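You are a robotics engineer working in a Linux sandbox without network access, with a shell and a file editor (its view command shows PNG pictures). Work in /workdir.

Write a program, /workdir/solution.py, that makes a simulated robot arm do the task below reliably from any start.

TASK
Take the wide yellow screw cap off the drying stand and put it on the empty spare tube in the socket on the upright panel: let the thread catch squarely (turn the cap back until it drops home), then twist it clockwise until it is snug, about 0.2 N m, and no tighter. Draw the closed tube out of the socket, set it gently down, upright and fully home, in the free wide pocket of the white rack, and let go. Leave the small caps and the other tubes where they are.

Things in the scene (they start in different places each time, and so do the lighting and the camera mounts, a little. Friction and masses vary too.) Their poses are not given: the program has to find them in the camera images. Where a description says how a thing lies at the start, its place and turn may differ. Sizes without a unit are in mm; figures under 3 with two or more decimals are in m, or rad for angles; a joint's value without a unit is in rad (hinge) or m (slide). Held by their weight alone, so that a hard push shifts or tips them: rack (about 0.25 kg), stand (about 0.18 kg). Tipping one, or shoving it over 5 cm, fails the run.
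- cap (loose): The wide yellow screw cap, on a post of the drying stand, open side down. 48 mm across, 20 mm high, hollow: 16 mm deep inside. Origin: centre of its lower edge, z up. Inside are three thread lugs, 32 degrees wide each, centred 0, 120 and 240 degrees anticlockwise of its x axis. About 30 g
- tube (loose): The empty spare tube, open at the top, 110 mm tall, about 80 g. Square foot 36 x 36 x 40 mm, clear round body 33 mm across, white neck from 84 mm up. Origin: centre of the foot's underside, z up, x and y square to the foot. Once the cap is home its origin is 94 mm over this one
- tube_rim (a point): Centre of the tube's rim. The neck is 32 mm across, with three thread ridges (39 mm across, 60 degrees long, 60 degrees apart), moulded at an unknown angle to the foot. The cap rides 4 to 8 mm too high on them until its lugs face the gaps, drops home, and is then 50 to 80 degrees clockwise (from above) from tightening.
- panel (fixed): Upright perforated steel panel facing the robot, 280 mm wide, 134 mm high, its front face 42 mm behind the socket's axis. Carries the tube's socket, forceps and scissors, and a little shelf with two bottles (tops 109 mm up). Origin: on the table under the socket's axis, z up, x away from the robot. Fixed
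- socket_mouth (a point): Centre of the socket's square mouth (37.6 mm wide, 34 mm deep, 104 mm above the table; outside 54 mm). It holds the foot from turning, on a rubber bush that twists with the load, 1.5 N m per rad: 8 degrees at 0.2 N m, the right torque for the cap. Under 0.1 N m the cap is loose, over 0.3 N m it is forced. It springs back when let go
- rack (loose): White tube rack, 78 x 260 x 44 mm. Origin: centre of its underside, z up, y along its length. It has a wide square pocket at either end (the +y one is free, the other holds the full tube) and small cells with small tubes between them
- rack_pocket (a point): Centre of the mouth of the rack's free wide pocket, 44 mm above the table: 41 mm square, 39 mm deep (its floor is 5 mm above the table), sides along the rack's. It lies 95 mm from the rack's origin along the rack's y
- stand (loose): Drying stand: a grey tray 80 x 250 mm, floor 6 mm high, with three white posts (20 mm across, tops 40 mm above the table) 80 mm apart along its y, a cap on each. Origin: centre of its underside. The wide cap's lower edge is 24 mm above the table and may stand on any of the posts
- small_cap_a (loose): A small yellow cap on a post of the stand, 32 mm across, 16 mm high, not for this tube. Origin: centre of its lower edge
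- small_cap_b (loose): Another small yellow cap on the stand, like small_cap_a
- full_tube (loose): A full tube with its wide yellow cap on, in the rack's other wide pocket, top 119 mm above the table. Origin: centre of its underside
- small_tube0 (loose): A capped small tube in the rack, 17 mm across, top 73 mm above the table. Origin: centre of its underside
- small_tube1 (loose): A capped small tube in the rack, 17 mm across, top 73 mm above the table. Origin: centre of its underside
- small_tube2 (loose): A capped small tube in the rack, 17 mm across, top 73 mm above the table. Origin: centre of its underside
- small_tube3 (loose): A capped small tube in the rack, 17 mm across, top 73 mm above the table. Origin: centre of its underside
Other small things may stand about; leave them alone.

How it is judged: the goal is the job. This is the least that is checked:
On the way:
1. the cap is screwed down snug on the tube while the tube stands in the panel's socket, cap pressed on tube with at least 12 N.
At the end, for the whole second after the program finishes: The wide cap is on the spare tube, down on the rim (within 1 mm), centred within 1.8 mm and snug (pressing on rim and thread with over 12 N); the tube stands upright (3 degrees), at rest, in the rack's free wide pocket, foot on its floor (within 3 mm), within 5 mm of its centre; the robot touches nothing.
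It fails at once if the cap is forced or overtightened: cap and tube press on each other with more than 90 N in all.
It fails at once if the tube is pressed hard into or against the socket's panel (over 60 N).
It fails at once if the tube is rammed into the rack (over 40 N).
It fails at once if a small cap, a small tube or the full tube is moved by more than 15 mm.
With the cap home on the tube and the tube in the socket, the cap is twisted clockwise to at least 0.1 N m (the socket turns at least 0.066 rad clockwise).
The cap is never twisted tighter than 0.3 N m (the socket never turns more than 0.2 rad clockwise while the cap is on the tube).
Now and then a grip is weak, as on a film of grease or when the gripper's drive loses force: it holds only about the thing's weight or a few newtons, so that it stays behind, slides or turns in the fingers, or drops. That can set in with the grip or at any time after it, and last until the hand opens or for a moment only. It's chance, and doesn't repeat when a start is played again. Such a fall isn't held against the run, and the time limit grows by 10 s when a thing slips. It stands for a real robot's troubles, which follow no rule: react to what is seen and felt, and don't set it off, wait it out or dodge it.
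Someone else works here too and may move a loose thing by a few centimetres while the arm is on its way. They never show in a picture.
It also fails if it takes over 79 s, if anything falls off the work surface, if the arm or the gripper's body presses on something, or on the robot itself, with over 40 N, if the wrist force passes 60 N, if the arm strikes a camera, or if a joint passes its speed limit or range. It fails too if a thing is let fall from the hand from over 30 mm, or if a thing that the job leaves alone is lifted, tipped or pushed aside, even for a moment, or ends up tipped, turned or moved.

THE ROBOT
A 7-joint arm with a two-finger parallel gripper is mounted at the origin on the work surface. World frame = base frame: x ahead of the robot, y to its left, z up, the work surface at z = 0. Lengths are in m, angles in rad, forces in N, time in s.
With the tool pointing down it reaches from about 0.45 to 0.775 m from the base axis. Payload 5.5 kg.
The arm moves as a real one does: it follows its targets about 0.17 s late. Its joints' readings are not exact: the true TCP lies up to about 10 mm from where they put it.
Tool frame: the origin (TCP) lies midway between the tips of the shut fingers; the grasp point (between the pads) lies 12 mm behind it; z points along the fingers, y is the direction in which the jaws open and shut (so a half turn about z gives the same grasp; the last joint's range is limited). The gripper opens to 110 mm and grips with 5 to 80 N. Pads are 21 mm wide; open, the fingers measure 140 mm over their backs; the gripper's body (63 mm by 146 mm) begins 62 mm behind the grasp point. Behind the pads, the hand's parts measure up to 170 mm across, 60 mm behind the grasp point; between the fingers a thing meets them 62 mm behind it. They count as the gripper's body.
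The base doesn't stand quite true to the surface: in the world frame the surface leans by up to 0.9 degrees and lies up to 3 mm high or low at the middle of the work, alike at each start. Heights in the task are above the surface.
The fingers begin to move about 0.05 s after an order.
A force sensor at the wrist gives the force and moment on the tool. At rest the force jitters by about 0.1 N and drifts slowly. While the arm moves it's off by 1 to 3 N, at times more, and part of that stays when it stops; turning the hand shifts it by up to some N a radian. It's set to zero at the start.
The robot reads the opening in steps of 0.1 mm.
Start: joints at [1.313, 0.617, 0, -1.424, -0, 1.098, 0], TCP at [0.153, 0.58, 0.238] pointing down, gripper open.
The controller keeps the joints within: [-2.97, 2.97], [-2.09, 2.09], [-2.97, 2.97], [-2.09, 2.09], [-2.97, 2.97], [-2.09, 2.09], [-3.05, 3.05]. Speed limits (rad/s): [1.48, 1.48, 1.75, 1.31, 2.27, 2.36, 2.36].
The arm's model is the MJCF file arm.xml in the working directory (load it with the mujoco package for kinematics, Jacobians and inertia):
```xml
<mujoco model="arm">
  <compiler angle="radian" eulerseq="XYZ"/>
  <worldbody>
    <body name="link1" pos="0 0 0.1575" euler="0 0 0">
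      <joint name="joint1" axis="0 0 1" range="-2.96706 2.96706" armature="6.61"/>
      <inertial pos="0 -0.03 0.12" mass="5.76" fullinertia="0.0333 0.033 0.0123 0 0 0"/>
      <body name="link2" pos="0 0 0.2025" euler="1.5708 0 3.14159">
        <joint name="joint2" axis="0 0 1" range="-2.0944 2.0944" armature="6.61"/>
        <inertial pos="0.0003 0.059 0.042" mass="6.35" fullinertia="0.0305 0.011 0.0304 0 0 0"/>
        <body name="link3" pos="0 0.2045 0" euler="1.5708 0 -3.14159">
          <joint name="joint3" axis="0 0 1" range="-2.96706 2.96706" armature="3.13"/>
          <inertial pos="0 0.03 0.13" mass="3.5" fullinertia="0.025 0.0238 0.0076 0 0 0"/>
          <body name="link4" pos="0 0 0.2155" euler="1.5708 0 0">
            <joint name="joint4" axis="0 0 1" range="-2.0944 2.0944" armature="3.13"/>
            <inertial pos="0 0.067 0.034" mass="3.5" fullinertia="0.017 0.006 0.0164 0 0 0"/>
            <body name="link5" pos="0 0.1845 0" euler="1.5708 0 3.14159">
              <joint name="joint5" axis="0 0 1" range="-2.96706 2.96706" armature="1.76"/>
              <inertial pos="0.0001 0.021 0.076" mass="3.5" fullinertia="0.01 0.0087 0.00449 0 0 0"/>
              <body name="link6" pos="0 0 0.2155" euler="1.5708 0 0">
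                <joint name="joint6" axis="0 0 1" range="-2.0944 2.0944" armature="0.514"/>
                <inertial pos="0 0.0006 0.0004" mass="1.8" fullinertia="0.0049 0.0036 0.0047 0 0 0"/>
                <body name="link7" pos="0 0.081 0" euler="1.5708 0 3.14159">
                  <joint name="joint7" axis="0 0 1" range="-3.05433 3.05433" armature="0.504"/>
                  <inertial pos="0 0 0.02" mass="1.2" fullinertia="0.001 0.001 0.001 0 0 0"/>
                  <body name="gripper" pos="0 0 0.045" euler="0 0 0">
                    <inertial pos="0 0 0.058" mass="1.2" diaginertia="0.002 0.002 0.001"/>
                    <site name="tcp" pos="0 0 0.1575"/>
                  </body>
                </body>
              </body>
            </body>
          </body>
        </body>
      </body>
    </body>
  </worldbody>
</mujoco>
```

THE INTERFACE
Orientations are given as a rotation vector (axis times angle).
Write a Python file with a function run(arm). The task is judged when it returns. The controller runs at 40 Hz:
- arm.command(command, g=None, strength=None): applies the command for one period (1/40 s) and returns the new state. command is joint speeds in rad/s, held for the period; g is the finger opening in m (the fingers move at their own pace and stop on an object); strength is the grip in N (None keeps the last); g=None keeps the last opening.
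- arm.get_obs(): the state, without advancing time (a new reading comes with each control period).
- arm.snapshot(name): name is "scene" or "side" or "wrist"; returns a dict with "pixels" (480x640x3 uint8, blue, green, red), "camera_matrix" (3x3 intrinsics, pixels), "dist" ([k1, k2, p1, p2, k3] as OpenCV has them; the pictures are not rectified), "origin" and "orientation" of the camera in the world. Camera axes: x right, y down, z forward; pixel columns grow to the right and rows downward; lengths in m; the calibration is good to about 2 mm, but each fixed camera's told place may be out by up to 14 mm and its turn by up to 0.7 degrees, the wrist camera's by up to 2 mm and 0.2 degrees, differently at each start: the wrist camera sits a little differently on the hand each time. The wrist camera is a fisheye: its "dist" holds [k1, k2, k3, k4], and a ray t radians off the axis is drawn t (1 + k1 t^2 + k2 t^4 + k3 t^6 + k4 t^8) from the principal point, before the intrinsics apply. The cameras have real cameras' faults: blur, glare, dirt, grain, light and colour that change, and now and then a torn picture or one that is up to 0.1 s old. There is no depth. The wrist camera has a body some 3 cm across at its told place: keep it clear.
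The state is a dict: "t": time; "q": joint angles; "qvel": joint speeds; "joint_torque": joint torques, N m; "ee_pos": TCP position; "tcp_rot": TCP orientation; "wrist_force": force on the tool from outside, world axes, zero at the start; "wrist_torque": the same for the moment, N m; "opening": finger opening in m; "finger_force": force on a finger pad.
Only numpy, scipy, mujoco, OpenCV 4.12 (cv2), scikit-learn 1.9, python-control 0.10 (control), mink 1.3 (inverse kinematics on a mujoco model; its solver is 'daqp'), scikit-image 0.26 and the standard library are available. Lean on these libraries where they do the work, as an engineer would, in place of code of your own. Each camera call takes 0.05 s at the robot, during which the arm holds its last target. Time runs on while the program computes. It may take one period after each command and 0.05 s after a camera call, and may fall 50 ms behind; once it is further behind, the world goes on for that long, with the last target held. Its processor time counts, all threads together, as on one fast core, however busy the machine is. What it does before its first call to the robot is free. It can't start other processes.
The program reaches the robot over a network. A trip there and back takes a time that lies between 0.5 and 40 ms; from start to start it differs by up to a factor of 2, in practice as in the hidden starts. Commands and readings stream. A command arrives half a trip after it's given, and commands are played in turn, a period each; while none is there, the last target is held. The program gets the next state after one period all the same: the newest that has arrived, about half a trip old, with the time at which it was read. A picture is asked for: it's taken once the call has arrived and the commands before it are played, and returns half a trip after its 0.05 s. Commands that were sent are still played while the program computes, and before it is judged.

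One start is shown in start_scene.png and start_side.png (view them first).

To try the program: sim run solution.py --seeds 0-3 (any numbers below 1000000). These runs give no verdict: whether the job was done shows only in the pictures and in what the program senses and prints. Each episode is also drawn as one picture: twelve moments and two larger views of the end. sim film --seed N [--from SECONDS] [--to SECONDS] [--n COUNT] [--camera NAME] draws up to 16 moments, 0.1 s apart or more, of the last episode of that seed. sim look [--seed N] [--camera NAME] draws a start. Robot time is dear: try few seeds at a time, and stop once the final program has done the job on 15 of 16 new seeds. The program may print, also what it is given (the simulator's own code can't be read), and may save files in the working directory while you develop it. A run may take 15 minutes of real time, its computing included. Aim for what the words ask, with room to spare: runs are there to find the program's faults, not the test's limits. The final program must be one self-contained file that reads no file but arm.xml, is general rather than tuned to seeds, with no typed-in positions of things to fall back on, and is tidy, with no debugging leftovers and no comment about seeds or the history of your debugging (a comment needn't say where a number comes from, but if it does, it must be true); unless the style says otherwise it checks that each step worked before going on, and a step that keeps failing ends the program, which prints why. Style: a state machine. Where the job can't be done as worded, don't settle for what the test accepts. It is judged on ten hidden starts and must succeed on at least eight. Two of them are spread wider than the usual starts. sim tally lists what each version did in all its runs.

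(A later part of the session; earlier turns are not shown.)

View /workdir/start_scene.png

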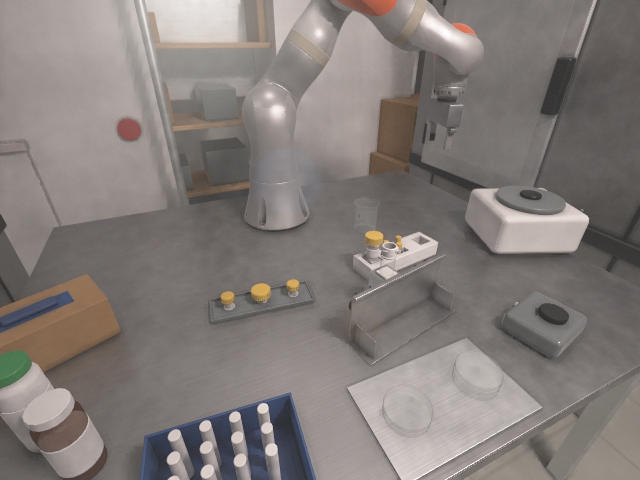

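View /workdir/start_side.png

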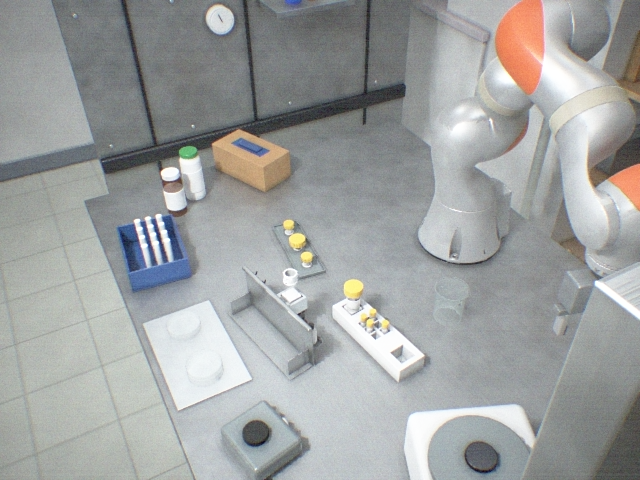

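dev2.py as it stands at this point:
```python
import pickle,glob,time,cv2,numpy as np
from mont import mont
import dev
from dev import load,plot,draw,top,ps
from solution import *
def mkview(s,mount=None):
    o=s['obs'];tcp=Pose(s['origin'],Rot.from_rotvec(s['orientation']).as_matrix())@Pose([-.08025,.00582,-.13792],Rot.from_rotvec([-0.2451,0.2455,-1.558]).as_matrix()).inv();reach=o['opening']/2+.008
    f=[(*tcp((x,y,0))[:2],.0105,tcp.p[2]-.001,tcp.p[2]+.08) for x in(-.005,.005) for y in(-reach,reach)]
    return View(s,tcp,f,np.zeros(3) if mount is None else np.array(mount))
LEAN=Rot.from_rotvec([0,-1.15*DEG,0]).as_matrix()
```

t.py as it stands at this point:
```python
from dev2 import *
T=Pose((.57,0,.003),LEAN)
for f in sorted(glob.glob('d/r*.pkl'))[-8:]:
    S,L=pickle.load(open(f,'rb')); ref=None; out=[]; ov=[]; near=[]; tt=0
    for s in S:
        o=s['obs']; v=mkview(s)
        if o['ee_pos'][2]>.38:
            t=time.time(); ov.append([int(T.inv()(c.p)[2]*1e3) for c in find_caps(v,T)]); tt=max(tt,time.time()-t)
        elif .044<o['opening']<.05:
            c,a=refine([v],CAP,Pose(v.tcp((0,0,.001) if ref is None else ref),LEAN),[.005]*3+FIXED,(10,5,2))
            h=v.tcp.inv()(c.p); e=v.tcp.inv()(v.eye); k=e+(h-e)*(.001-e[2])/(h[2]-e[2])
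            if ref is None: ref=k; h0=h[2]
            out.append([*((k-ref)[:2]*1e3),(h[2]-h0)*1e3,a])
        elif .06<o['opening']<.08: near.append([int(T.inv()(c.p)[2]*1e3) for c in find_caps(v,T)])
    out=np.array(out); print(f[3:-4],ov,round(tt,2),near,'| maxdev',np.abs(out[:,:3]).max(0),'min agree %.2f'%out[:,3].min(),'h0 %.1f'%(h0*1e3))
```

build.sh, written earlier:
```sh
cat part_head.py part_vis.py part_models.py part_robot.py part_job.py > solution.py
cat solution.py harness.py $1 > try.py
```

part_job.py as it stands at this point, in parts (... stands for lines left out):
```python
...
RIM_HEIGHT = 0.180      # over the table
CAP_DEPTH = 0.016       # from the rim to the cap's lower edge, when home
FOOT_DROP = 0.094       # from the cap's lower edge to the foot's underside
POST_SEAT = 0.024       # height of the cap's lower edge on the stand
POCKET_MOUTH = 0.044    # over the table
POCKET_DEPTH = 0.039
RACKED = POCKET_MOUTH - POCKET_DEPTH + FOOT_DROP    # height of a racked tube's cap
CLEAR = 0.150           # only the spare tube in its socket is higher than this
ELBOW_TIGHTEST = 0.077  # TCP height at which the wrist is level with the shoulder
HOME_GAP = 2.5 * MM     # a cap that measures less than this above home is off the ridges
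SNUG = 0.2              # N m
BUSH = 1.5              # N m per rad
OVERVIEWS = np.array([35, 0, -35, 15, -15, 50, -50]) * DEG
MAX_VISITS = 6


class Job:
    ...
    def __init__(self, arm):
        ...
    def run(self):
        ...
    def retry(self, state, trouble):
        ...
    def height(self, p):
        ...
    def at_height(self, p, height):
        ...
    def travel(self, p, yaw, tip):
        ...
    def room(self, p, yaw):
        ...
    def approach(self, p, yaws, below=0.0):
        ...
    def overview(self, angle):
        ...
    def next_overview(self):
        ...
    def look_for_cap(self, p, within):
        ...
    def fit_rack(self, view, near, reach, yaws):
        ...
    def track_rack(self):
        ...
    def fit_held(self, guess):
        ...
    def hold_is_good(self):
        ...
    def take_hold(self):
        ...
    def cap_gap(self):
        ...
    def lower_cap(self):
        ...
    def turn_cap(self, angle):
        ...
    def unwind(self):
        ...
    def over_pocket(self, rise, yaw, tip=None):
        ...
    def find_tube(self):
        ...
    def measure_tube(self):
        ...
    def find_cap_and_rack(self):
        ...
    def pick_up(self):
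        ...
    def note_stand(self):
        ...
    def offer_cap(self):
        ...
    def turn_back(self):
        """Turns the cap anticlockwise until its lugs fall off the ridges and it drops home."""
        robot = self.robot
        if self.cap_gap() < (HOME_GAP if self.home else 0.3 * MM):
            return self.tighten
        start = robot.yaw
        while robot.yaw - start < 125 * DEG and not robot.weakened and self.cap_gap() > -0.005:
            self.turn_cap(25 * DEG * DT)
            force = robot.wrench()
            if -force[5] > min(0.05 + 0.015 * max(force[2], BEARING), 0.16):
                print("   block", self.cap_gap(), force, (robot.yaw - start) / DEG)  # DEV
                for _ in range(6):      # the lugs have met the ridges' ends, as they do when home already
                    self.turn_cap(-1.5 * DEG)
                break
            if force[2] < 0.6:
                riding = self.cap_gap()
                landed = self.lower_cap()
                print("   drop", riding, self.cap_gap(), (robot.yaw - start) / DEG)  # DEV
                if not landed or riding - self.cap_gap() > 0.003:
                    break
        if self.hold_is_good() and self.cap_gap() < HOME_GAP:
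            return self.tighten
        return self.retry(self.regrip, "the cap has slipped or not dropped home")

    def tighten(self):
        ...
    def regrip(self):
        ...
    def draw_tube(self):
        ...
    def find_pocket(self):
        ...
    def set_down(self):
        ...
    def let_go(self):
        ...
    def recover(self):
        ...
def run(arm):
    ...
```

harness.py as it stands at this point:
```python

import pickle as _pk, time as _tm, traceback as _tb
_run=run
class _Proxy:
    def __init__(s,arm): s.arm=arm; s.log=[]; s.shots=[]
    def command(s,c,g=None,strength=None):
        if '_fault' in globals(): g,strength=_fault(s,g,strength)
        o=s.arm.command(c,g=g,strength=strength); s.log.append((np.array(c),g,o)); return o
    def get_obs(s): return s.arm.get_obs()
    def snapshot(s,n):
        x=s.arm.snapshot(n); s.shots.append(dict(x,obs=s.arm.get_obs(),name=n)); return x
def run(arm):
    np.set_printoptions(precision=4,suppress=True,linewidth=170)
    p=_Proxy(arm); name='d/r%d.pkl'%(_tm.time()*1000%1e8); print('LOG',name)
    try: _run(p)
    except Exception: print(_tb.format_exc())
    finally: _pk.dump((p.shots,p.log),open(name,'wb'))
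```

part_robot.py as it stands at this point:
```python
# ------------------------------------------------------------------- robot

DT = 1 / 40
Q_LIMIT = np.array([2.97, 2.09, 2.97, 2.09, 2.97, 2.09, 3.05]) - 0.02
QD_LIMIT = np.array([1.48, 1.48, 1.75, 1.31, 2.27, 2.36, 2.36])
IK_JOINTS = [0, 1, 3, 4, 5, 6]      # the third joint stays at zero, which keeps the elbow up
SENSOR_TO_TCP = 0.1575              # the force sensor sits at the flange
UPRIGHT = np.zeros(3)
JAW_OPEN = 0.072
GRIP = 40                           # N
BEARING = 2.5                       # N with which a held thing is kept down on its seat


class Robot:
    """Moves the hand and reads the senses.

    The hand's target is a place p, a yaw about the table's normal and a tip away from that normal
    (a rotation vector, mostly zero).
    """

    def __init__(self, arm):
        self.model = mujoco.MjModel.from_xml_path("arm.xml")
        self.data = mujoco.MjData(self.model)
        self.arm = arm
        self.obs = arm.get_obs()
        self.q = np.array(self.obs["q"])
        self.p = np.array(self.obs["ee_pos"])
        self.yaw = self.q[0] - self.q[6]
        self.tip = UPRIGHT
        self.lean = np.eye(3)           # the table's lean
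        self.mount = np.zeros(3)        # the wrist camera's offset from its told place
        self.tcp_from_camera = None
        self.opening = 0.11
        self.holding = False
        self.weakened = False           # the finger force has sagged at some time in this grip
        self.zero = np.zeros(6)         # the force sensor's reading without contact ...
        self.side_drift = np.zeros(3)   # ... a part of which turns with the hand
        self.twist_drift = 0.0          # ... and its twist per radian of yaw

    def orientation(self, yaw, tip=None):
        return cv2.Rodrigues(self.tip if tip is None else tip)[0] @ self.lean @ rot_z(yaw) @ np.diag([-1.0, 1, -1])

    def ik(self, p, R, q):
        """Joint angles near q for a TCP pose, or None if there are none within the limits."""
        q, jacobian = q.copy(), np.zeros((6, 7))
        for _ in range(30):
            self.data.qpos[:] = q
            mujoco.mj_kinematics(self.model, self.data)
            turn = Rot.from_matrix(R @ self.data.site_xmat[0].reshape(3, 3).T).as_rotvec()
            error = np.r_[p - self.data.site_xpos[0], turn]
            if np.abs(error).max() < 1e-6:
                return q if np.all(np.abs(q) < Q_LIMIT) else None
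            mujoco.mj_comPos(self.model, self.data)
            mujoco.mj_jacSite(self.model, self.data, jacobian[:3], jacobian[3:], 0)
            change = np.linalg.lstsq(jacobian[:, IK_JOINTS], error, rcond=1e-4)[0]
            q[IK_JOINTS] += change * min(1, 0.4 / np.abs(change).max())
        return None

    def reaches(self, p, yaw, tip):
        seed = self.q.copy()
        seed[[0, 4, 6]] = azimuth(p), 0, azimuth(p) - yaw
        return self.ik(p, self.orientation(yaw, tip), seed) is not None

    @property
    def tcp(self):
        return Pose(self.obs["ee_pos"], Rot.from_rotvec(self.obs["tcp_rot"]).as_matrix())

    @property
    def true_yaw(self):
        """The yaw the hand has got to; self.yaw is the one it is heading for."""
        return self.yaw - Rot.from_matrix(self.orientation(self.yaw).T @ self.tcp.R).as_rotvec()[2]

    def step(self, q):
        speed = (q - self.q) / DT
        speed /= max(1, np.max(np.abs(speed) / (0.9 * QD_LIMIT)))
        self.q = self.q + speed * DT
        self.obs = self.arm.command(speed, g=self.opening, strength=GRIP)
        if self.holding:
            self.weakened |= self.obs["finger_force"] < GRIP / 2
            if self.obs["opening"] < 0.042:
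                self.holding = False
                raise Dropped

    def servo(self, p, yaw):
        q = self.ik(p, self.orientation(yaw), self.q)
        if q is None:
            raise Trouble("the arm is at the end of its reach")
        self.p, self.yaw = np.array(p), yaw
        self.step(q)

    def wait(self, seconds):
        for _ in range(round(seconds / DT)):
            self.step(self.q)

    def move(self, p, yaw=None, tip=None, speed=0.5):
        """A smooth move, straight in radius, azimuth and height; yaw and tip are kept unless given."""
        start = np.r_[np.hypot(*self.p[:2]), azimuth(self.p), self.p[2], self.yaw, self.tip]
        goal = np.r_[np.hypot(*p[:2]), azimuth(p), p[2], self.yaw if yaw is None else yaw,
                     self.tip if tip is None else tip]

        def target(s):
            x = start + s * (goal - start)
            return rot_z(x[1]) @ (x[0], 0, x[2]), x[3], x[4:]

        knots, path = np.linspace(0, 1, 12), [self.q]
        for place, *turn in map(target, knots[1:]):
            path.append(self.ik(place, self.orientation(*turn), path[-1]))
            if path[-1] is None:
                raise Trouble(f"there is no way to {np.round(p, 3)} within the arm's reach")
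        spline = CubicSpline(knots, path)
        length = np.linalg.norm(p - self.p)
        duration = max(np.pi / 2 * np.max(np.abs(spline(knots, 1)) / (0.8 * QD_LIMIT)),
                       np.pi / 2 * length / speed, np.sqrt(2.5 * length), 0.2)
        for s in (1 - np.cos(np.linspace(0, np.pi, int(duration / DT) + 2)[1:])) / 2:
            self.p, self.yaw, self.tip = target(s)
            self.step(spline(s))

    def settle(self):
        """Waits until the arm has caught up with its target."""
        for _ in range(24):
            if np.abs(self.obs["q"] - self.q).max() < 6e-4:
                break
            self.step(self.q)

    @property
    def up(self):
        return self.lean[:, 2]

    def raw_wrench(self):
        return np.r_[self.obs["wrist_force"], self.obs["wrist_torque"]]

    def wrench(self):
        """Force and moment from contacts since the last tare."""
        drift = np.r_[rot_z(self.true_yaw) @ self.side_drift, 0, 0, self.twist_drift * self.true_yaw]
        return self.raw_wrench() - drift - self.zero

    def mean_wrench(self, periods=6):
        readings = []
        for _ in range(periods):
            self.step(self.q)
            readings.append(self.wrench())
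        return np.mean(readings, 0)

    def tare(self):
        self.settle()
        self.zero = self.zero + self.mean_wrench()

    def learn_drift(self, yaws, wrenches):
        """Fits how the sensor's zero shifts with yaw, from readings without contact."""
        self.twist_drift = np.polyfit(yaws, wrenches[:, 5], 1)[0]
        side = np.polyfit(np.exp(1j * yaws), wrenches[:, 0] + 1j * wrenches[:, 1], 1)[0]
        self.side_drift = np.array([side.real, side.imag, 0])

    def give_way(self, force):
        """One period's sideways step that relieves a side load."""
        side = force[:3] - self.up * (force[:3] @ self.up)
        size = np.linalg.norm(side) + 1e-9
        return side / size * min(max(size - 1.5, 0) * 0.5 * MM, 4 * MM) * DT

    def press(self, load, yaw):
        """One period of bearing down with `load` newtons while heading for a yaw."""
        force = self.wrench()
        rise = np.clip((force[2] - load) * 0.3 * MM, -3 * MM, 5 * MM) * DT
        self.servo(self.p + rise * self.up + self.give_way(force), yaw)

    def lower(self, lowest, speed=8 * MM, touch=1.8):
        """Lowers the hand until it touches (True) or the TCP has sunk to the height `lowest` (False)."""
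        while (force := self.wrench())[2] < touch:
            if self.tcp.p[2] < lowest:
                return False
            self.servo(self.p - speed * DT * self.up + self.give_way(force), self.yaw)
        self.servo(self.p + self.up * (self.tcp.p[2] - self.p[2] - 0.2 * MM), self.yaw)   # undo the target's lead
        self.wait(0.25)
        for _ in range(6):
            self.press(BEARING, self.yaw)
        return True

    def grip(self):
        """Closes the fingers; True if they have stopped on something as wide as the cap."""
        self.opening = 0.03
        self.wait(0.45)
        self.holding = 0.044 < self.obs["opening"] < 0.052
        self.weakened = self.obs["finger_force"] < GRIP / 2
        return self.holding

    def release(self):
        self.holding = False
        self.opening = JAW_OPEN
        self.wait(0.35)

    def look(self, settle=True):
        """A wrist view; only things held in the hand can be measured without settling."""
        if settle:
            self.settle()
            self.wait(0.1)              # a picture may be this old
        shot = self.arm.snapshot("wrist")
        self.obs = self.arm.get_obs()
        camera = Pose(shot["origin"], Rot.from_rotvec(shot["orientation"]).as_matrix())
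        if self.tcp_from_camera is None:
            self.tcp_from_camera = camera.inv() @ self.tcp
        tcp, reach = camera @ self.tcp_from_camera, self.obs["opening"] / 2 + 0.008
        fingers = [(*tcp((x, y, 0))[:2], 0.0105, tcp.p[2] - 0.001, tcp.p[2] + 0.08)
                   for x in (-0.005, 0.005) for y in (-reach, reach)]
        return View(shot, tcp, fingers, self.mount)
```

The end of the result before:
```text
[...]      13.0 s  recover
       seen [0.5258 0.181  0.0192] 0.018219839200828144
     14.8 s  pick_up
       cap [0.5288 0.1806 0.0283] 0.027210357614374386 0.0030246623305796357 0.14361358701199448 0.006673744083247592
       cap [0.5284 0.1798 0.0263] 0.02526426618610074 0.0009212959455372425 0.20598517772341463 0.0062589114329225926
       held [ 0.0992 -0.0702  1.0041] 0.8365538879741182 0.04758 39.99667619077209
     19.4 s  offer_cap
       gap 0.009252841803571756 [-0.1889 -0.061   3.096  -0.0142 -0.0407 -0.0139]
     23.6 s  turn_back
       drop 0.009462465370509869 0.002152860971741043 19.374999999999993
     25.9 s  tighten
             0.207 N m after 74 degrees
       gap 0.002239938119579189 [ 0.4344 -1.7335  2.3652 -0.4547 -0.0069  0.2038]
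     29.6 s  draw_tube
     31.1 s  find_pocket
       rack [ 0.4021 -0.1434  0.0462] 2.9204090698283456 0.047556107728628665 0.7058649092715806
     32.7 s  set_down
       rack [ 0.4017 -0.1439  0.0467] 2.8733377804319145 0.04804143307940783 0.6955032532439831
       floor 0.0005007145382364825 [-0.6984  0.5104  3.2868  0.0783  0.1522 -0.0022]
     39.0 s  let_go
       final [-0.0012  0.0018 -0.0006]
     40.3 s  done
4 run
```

```bash
cd /workdir; python - <<'E'
def sub(s,a,b,n=1):
    assert s.count(a)>=1,a
    return s.replace(a,b)
s=open('part_job.py').read()
s=sub(s,"HOME_GAP = 2.5 * MM     # a cap that measures less than this above home is off the ridges","HOME_GAP = 4 * MM       # a cap that is home measures less than this above home")
s=sub(s,"        start = robot.yaw\n        while robot.yaw - start < 125 * DEG and not robot.weakened and self.cap_gap() > -0.005:","        start, felt_home = robot.yaw, False\n        while not felt_home and robot.yaw - start < 125 * DEG and not robot.weakened and self.cap_gap() > -0.005:")
s=sub(s,"""                    self.turn_cap(-1.5 * DEG)
                break
            if force[2] < 0.6:
                riding = self.cap_gap()
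                landed = self.lower_cap()
""","""                    self.turn_cap(-1.5 * DEG)
                felt_home = True
            elif force[2] < 0.6:
                riding = self.cap_gap()
                felt_home = self.lower_cap() and riding - self.cap_gap() > 0.003
""")
s=sub(s,"""                if not landed or riding - self.cap_gap() > 0.003:
                    break
        if self.hold_is_good() and""","""        if felt_home and self.hold_is_good() and""")
open('part_job.py','w').write(s)
E
sed -i "s/name='d\/r%d.pkl'%(_tm.time()\*1000%1e8)/name='d\/r%d%d.pkl'%(_tm.time()%1e5,hash(arm.get_obs()['qvel'].tobytes())%900+100)/" harness.py
cat > f_drop.py <<'E'
def _fault(s,g,strength):
    t=s.arm.get_obs()['t']
    if g==.03 and not hasattr(s,'t0'):
        s.t0=t; k=int(abs(s.shots[0]['pixels'].sum()))%1000/1000; s.T=LO+k*(HI-LO); print('FAULT at +',round(s.T,2),round(t+s.T,2))
    if hasattr(s,'t0') and s.T<t-s.t0<s.T+.25 and g==.03: return .051,strength
    return g,strength
E
(cat f_drop.py; echo "LO,HI=1.2,3.4") > f.py; sh build.sh f.py; sim run try.py --seeds 20-25 | grep -v -e '   rack ' -e '   panel' -e '   rim' -e 'find_tube' -e measure_t
```

```text
seed 20: ran (49.63 s, 2.77 s of it while the program computed)
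  peaks (forces smoothed over 0.04 s; joint_speed as a share of its limit): {'wrist_N': 4.15, 'joint_speed': 0.77}
  printed:
    LOG d/r18397419.pkl
      8.1 s  find_cap_and_rack
      8.1 s  pick_up
       cap [0.4141 0.2509 0.025 ] 0.023158747087131133 0.0032819886239097385 -0.34023076523852797 0.1098697963025369
       cap [0.414  0.2503 0.0234] 0.021581533343257634 0.0006788838833880184 -0.27491391232613277 0.033437650754919584
    FAULT at + 2.35 15.03
       held [-0.2722 -0.0509  1.0033] 0.8773702947988773 0.047702 40.00002525950549
     13.8 s  offer_cap
             the fingers have closed on nothing
     15.4 s  recover
       seen [ 0.3545  0.4743 -0.1457] -0.14722105278876685
       seen [ 0.4294 -0.3949  0.1106] 0.110690351865117
       seen [ 0.4016  0.5544 -0.1745] -0.17720144566343163
       seen [ 0.3498  0.4628 -0.1964] -0.19770775421015457
       seen [ 0.4134 -0.4115  0.0802] 0.08064819546546254
       seen [ 0.4768  0.0347 -0.0013] -0.0035694637165605793
     19.7 s  pick_up
             the cap is not where it was
     22.5 s  recover
       seen [ 0.4294 -0.3948  0.1106] 0.11076279867489691
       seen [ 0.352   0.4597 -0.1918] -0.19318627166347124
       seen [ 0.477  -0.0083 -0.0428] -0.04490664912118951
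       seen [ 0.4141 -0.4114  0.0823] 0.08279561120859522
       seen [0.4771 0.0248 0.0103] 0.008072400798247918
     30.6 s  pick_up
             the cap is not where it was
     33.2 s  recover
       seen [ 0.3924  0.4544 -0.1492] -0.15134552114281172
       seen [ 0.4295 -0.3941  0.1113] 0.11145286993291784
       seen [ 0.3494  0.4632 -0.1972] -0.19852820350625375
       seen [0.4816 0.0325 0.0117] 0.009356526509392043
     38.1 s  pick_up
             the cap is not where it was
     40.6 s  recover
       seen [ 0.3903  0.4508 -0.1498] -0.15186632076768067
       seen [ 0.4287 -0.3957  0.1098] 0.10995700599088859
       seen [ 0.349   0.4638 -0.198 ] -0.19929991283070567
       seen [ 0.4767 -0.0111 -0.0466] -0.04870715655019059
       seen [ 0.4135 -0.4113  0.0805] 0.08096222130270897
       seen [ 0.4755  0.0455 -0.0146] -0.0168526768909141
    Giving up in recover: the cap is not to be seen standing level anywhere
seed 21: ran (50.93 s, 1.43 s of it while the program computed)
  peaks (forces smoothed over 0.04 s; joint_speed as a share of its limit): {'wrist_N': 12.05, 'joint_speed': 0.75}
  printed:
    LOG d/r18397579.pkl
      8.2 s  find_cap_and_rack
     10.2 s  find_cap_and_rack
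     10.2 s  pick_up
       cap [0.4047 0.2566 0.0238] 0.02663271147187741 0.0029971012539119165 -0.2810886115041332 0.1662469473920887
       cap [0.4045 0.2561 0.0226] 0.025399637791465333 0.0005806451381130552 -0.2458988212800869 0.014267717470851135
    FAULT at + 2.77 18.44
       held [0.1831 0.3431 0.9993] 0.8509491538451368 0.04758 39.993602730100974
     16.8 s  offer_cap
             the fingers have closed on nothing
     18.8 s  recover
       seen [ 0.4848  0.3359 -0.0022] -0.0013294917365382353
     20.2 s  pick_up
       cap [0.486  0.3383 0.0009] 0.0017607972704970411 0.002736285802151528 -0.12619861958216894 0.023807897910225244
       cap [ 0.4855  0.3375 -0.0009] -1.047367132869792e-06 0.0009380787686536664 -0.09282529208700958 0.022761700872187665
       held [0.2252 0.4148 5.008 ] 0.8066757350430656 0.04758 39.996472527855076
     25.6 s  offer_cap
       gap 0.005092677164031714 [-0.4516  0.1449  4.104  -0.0671  0.1247  0.0059]
     30.6 s  turn_back
       drop 0.007507866422102893 0.00027438838854539765 59.99999999999994
     34.6 s  tighten
             0.198 N m after 75 degrees
       gap 0.00033779930070137673 [-0.424  -0.7237  2.5722 -0.334   0.1626  0.1976]
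     38.2 s  draw_tube
     39.8 s  find_pocket
     41.6 s  set_down
       floor -0.0005924975407345656 [-0.5567  0.6359  3.9133  0.1257  0.0999  0.0013]
     48.2 s  let_go
       final [ 0.      0.0015 -0.001 ]
     49.4 s  done
seed 22: stopped at 22.29 s: the force at the wrist passed 60 N (22.29 s, 0.88 s of it while the program computed)
  peaks (forces smoothed over 0.04 s; joint_speed as a share of its limit): {'wrist_N': 63.17, 'joint_speed': 0.75}
  printed:
    LOG d/r18397632.pkl
      8.1 s  find_cap_and_rack
     10.1 s  find_cap_and_rack
     10.1 s  pick_up
       cap [0.4951 0.4123 0.0237] 0.02469910660515162 0.00298102077745217 -0.14179879683442284 0.16715514326610856
       cap [0.4952 0.4117 0.0228] 0.02378531093897877 0.0006386050950579601 -0.0961257679335501 0.03025292971657903
    FAULT at + 1.46 17.34
       held [ 0.2077 -0.0276  1.0111] 0.9093574749763875 0.047702 39.99349968027673
     17.0 s  offer_cap
             the fingers have closed on nothing
     17.7 s  recover
       seen [ 0.4348  0.4406 -0.0008] 0.0012740591574804437
     19.1 s  pick_up
       cap [0.4352 0.4402 0.    ] 0.0020908312657982476 0.0005913643388501162 -14.945309348947431 0.010881893284708694
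       cap [ 0.4347  0.4393 -0.0019] 0.00017304580312819257 0.0010430512832690446 -14.921668637746631 0.011783262221460065
seed 23: ran (45.07 s, 0.95 s of it while the program computed)
  peaks (forces smoothed over 0.04 s; joint_speed as a share of its limit): {'wrist_N': 12.47, 'joint_speed': 0.75}
  printed:
    LOG d/r18397893.pkl
      8.1 s  find_cap_and_rack
      8.1 s  pick_up
       cap [ 0.4636 -0.2482  0.0298] 0.027450609480069454 0.004949554781963161 0.5390252663267402 0.02858816116168006
       cap [ 0.4627 -0.2482  0.0277] 0.025359096035356535 0.0009419724737817468 0.5939837818529975 0.007991795076887676
    FAULT at + 2.02 14.45
       held [0.0587 0.0998 0.9978] 0.9175630057270965 0.047702 39.99969509022776
             the fingers have closed on nothing
     13.3 s  recover
       seen [ 0.4652 -0.2469  0.0331] 0.030700734599914646
     15.0 s  pick_up
       cap [ 0.4643 -0.2474  0.0301] 0.027692303268059652 0.0010110695110329168 0.08939204368644327 0.007708959734463523
       cap [ 0.4635 -0.2475  0.0281] 0.025693976473439444 0.0008149472732714754 0.14309875014483472 0.008459747172968535
       held [0.208  0.0816 0.9978] 0.8769787851798299 0.04758 39.99971171782818
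     19.7 s  offer_cap
       gap 0.004142461908568006 [-0.8837  0.3237  4.5608  0.0753  0.1359 -0.0041]
     24.6 s  turn_back
       drop 0.007672445980410659 0.00035106611298441753 73.12499999999994
     29.1 s  tighten
             0.201 N m after 73 degrees
       gap 0.0003860135161092501 [ 0.3349 -0.6101  2.2909 -0.0642 -0.0942  0.2037]
     32.7 s  draw_tube
     34.2 s  find_pocket
     36.2 s  set_down
       floor 0.0007523883084167987 [-0.1106 -0.3618  3.7173 -0.1371 -0.0144  0.0003]
     42.4 s  let_go
       final [ 0.0001 -0.0006 -0.0003]
     43.6 s  done
seed 24: ran (31.97 s, 0.81 s of it while the program computed)
  peaks (forces smoothed over 0.04 s; joint_speed as a share of its limit): {'wrist_N': 20.14, 'joint_speed': 0.77}
  printed:
    LOG d/r18417487.pkl
      8.2 s  find_cap_and_rack
      8.2 s  pick_up
       cap [ 0.5168 -0.2768  0.033 ] 0.031603062987973385 0.009048103560993932 -59.11624691305162 0.020318100454794586
       cap [ 0.5158 -0.2763  0.0281] 0.02672389739484773 0.001188148772015374 -59.116664793033145 0.019684968768036316
    FAULT at + 1.78 15.07
       held [-0.3874  0.0707  1.0022] 0.8976821691021124 0.047702 39.99973677098751
     14.4 s  offer_cap
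             the fingers have closed on nothing
     15.4 s  recover
       seen [ 0.5854 -0.2856  0.0211] 0.0182128860631822
     16.8 s  pick_up
       cap [ 0.5821 -0.2874  0.0075] 0.004756725860739094 0.0038241375927538903 -29.724229897421633 0.011706814109109398
       cap [ 0.5809 -0.2897  0.0107] 0.007881963478827922 0.0026543142634523707 -29.49003542594227 0.012099150816928073
       held [ 0.1243 -0.9899  5.0147] 0.7595373914286153 0.049166 38.9277978556764
     21.4 s  offer_cap
       gap 0.020384058503423976 [0.058  0.1387 0.1757 0.0129 0.0122 0.0013]
       gap 0.02028361437502854 [-0.0754  0.3114  0.7421  0.0484  0.0094  0.0041]
       gap 0.020400721955404592 [-0.1183  0.063  -0.0684  0.0012  0.0099  0.0008]
       gap 0.020231341733943583 [-0.04    0.1198  0.9741  0.0304  0.0266  0.0022]
       gap 0.020496170222119525 [ 0.0144 -0.2383 -0.7418 -0.0115 -0.0142 -0.0027]
    Giving up in offer_cap: the cap does not go over the neck; it may be upside down
seed 25: ran (34.05 s, 0.72 s of it while the program computed)
  peaks (forces smoothed over 0.04 s; joint_speed as a share of its limit): {'wrist_N': 15.72, 'joint_speed': 0.75}
  printed:
    LOG d/r18446942.pkl
      8.1 s  find_cap_and_rack
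      8.1 s  pick_up
       cap [ 0.5707 -0.3918  0.0308] 0.0304342027768351 0.008464627850288663 0.6977729319048133 0.18874791345226297
       cap [ 0.5695 -0.3922  0.0294] 0.028996852184879403 0.0013215758595725472 0.7832742245129343 0.019127810914640615
    FAULT at + 2.8 15.72
       held [ 0.31   -0.0592  0.9903] 0.8560497006319 0.04758 39.99863134988118
     14.0 s  offer_cap
       hold [-1.8875  2.7203  0.    ] 0.046721233209442825
       hold [-0.5881  3.1502  0.    ] 0.10072887682082857
       slid [ 2.3479  4.9126 -7.345 ] 0.23636585642696245
             the fingers have closed on nothing
     16.4 s  recover
       seen [0.4699 0.268  0.1033] 0.10201711654424564
       seen [0.4491 0.0092 0.0037] 0.003687491257786259
     17.7 s  pick_up
       cap [0.4475 0.0074 0.003 ] 0.0030151383841489797 0.002407864935063343 -14.772774432209758 -0.014893573147475124
       cap [0.4467 0.0066 0.0016] 0.0016627838611428143 0.0011177697034002799 -14.669706660850329 -0.015899429403871325
       held [0.0888 0.0331 5.0069] 0.8221480139982558 0.047458 39.999807137064636
     22.5 s  offer_cap
       gap 0.017650688264633296 [-0.5538  0.1987  3.65    0.0237  0.1522  0.0006]
       gap 0.01764204932382044 [-0.564   0.038   3.7536  0.0411  0.1379 -0.0102]
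       gap 0.017647525510543702 [-0.7066  0.1001  3.6085  0.0255  0.1477  0.006 ]
       gap 0.017603985258789315 [-0.6069  0.2262  4.9626  0.0246  0.1958 -0.0083]
       gap 0.017660807367711737 [-0.6279 -0.0139  3.7328  0.0415  0.1527  0.0052]
    Giving up in offer_cap: the cap does not go over the neck; it may be upside down
seed 20 drawn, picture: /workdir/pics/film_39_20.png
seed 21 drawn, picture: /workdir/pics/film_39_21.png
seed 22 drawn, picture: /workdir/pics/film_39_22.png
seed 23 drawn, picture: /workdir/pics/film_39_23.png
seed 24 drawn, picture: /workdir/pics/film_39_24.png
seed 25 drawn, picture: /workdir/pics/film_39_25.png
6 run
```

```bash
cd /workdir; cat > t.py <<'E'
from dev2 import *
def at(n,t):
    S=load(n)[0]; return cv2.normalize(min(S,key=lambda s:abs(s['obs']['t']-t))['pixels'],None,0,255,cv2.NORM_MINMAX)
cv2.imwrite('m.png',mont([at(18397419,19.6),at(18397419,22.3),at(18397632,20.5),at(18397632,22),at(18417487,19),at(18417487,20),at(18446942,19.8),at(18446942,21),at(18397579,23)],3))
for c,g,o in load(18397632)[1][-25::2]: print(round(o['t'],2),o['ee_pos']*1e3,o['wrist_force'],o['wrist_torque'],o['opening'])
E
python t.py
```

View /workdir/m.png

View /workdir/pics/film_39_22.png

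```text
21.57 [434.63 440.25  35.18] [-0.36  0.22  0.07] [ 0.01  0.02 -0.01] 0.07198
21.62 [434.65 440.26  35.12] [-0.33  0.36  0.21] [ 0.    0.03 -0.01] 0.07198
21.77 [434.66 440.25  35.05] [-0.32  0.35  0.24] [ 0.01  0.02 -0.01] 0.07198
21.82 [434.67 440.27  34.95] [-0.29  0.17  0.68] [ 0.    0.03 -0.01] 0.07198
21.87 [434.71 440.29  34.31] [-0.4  -0.47  1.25] [ 0.01  0.02 -0.02] 0.07198
21.92 [434.75 440.28  32.6 ] [0.43 0.09 1.61] [ 0.01  0.02 -0.01] 0.07198
21.97 [434.78 440.22  29.64] [-0.1   0.06  0.9 ] [ 0.01  0.02 -0.01] 0.07198
22.02 [434.78 440.09  25.54] [-0.62  0.25  1.33] [ 0.    0.02 -0.02] 0.07198
22.07 [434.76 439.93  20.75] [-0.83  0.97  0.77] [ 0.01  0.03 -0.01] 0.07198
22.12 [434.71 439.73  15.81] [-0.4   0.46 -0.35] [ 0.01  0.02 -0.01] 0.07198
22.17 [434.64 439.54  11.36] [-0.49  0.68 -0.55] [-0.    0.02 -0.01] 0.07198
22.22 [434.58 439.38   7.97] [-0.64 -0.08 -1.46] [ 0.01  0.03 -0.01] 0.07198
22.27 [434.68 439.43   6.63] [-15.88  -8.34  71.72] [-4.73  1.55 -0.86] 0.07198
```

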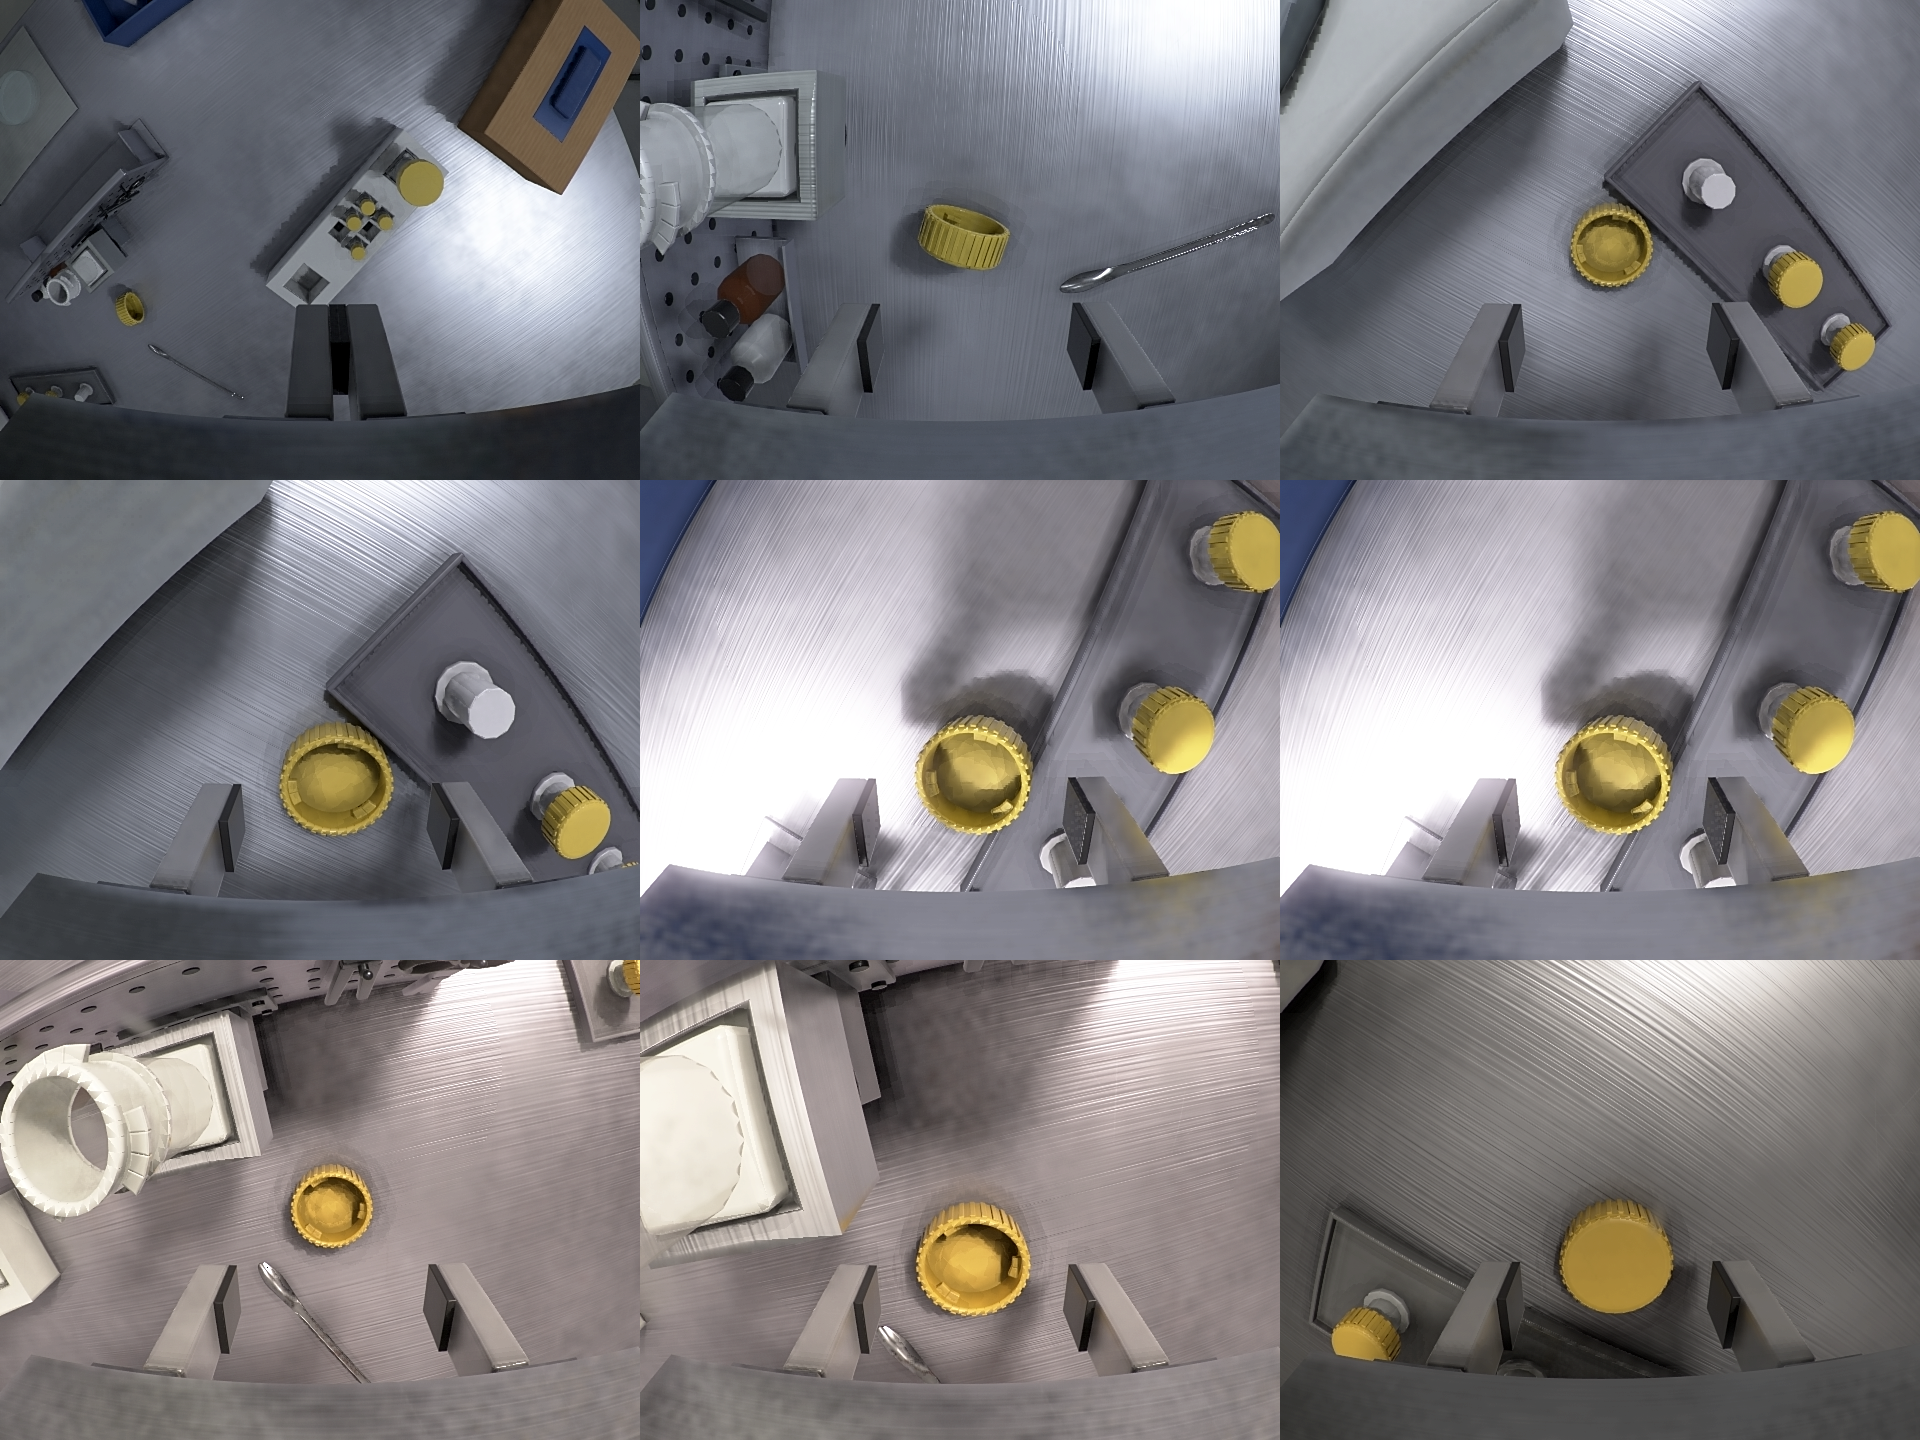

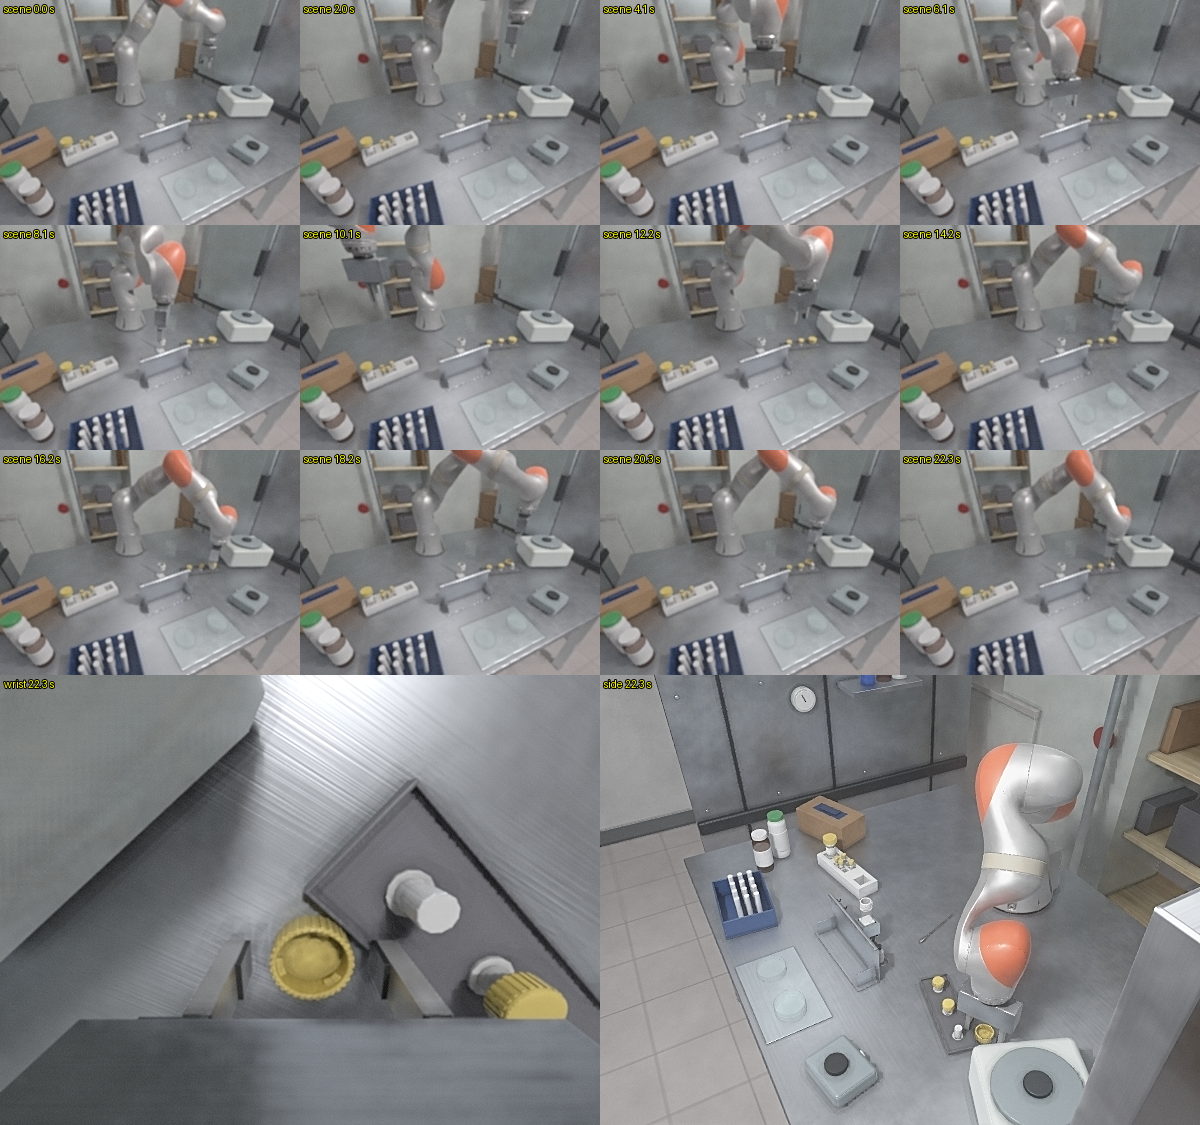

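```bash
cd /workdir; sed -i 's/return cv2.Rodrigues(self.tip if tip is None else tip)\[0\] @ self.lean @/return self.lean @ cv2.Rodrigues(self.tip if tip is None else tip)[0] @/' part_robot.py; sh build.sh; cat > t.py <<'E'
from dev2 import *
class A:
    def get_obs(s): return dict(q=np.array([0,.6,0,-1.42,0,1.1,0.]),ee_pos=np.array([.6,0,.24]))
    def command(s,v,g,strength): s.n+=1; s.v=max(s.v,np.abs(v/QD_LIMIT).max()); return s.get_obs()
for xy in [(.5,0),(.53,-.09),(.55,.12),(.66,0.1),(.68,-.1)]:
  for side in (1,-1):
   for ang in (60,):
    a=A();a.n=0;a.v=0;r=Robot(a);r.p=r.p*0+[.6,0,.24];r.q=r.ik(r.p,r.orientation(0),r.q);p=np.array([*xy,.25]);r.move(p,0);a.n=0
    yaw=-side*ang*DEG; tip=np.cross(UP,-rot_z(yaw)[:,0])*np.pi/2
    try:
        r.move(p,yaw,tip); q1=r.q/DEG;n1=a.n; r.move(p-[0,0,.075]);q2=r.q/DEG; r.move(p); a.n=0; r.move(p,yaw+np.copysign(np.pi,r.q[6])); n2=a.n;q3=r.q/DEG; a.n=0;r.move(p,0,UPRIGHT)
        print(xy,side,ang,q1.round(),q2.round(),q3[6].round(),n1/40,n2/40,a.n/40,round(a.v,2))
    except Trouble as e: print(xy,side,ang,e,r.q/DEG)
def hollow(v,c):
    a=np.arange(48)*2*np.pi/48; rr=np.arange(4,20,.75)*MM
    g=sample(v.channels[0],v.project(c(np.stack([np.outer(np.cos(a),rr),np.outer(np.sin(a),rr),np.full((48,len(rr)),.02)],-1))))
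    return np.abs(np.diff(g,2,axis=1)).mean()*100
for f in sorted(glob.glob('d/r*.pkl'))[-20:]:
    S,L=pickle.load(open(f,'rb')); out=[]
    for s in S:
        if .044<s['obs']['opening']<.05:
            v=mkview(s); c,a=refine([v],CAP,Pose(v.tcp((0,0,.003)),LEAN),[.005]*3+FIXED,(10,5,2)); out.append(hollow(v,c))
    print(f,np.array(out).round(1))
E
python t.py
```

```text
(0.5, 0) 1 60 [  34.   49.    0. -114.  -86.   91.  163.] [  34.   60.    0. -110.  -86.   91.  170.] -17.0 3.0 2.625 2.025 0.8
(0.5, 0) -1 60 [ -34.   49.    0. -114.   86.   91. -163.] [ -34.   60.    0. -110.   86.   91. -170.] 17.0 3.0 2.625 2.025 0.8
(0.53, -0.09) 1 60 [  22.   49.    0. -116.  -98.   88.  165.] [  22.   60.    0. -112.  -98.   89.  172.] -15.0 3.35 2.625 2.375 0.8
(0.53, -0.09) -1 60 [ -41.   54.    0. -100.   80.   95. -154.] [ -41.   63.    0.  -97.   80.   94. -160.] 26.0 2.6 2.625 1.75 0.8
(0.55, 0.12) 1 60 [ 42.  56.   0. -94. -80.  96. 150.] [ 42.  65.   0. -90. -79.  95. 156.] -30.0 2.45 2.625 1.675 0.8
(0.55, 0.12) -1 60 [ -17.   49.    0. -115.  102.   86. -165.] [ -17.   60.    0. -111.  103.   88. -171.] 15.0 3.425 2.625 2.5 0.8
(0.66, 0.1) 1 60 [ 34.  62.   0. -79. -87.  92. 141.] [ 34.  70.   0. -75. -87.  92. 145.] -39.0 2.275 2.625 1.65 0.8
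(0.66, 0.1) -1 60 [ -16.   55.    0.  -96.  103.   83. -152.] [ -16.   64.    0.  -92.  103.   84. -157.] 28.0 3.0 2.625 2.2 0.8
(0.68, -0.1) 1 60 [  15.   56.    0.  -92. -103.   82.  150.] [  15.   65.    0.  -89. -103.   84.  155.] -30.0 2.95 2.625 2.175 0.8
(0.68, -0.1) -1 60 [ -33.   63.    0.  -75.   88.   92. -139.] [ -33.   71.    0.  -71.   88.   92. -143.] 41.0 2.225 2.625 1.625 0.8
d/r17505258.pkl [0.9 0.9 0.9 0.9 0.4 0.4 1.  1. ]
d/r17533055.pkl [0.4 0.4 0.6 0.6]
d/r17535698.pkl [0.5 0.5 0.5 0.7 0.6 0.6 0.4 0.4]
d/r17849682.pkl [0.8 0.8 0.9 0.8 0.8 0.4 0.4 0.4 0.5 0.5 0.6 0.6]
d/r17849701.pkl [1.6 1.6 1.  1.  1.4 1.4 1.4 1.4 0.7 0.8 0.9 0.9]
d/r17849731.pkl [0.8 0.8 0.7 0.3 0.7 0.7 0.7 0.8 0.8 0.9 0.9]
d/r17849738.pkl [1.1 1.1 1.4 1.  0.4 0.4 0.4 1.  1.1 1.1 1.1]
d/r17910008.pkl [1.6 1.7 0.9 0.8 0.4 0.4 0.4 0.7 0.6 0.6 0.7]
d/r17913254.pkl [1.1 1.1 0.8 0.9 0.5 0.5 0.5 0.6 0.6 0.6 0.7]
d/r17917414.pkl [0.5 0.5 1.3 0.7 0.7 0.7 0.7 0.7 0.7]
d/r17925389.pkl [0.9 0.9 1.2 0.5 0.9 0.9 0.9 1.  0.8 1.  1. ]
d/r18289031.pkl [0.8 0.8 0.9 0.9 1.  0.4 0.4 0.4 0.4 0.4 0.5 0.6 0.5]
d/r18289034.pkl [0.5 0.5 0.5 1.3 1.4 0.6 0.8 0.9 0.9 0.8 0.8 0.9 0.9 0.8]
d/r18289077.pkl [1.7 1.7 0.8 0.9 0.4 0.4 0.4 0.7 0.6 0.6 0.7 0.7]
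d/r18397419.pkl [0.6 0.6]
d/r18397579.pkl [0.5 0.5 0.5 0.9 0.9 0.4 0.5 0.7 0.5 0.5 0.5 0.8 0.8 1.  1.  1. ]
d/r18397632.pkl [0.5 0.5]
d/r18397893.pkl [0.4 0.4 0.4 0.4 0.5 0.8 0.7 0.7 0.8 0.9 0.9 0.9 0.9 1. ]
d/r18417487.pkl [0.1 0.1 5.2 5.  6.9 8.1 8.1 8.  8.1 8.1]
d/r18446942.pkl [0.4 0.4 4.2 4.2 4.2 4.8 4.8 4.6 4.8 4.7]
```

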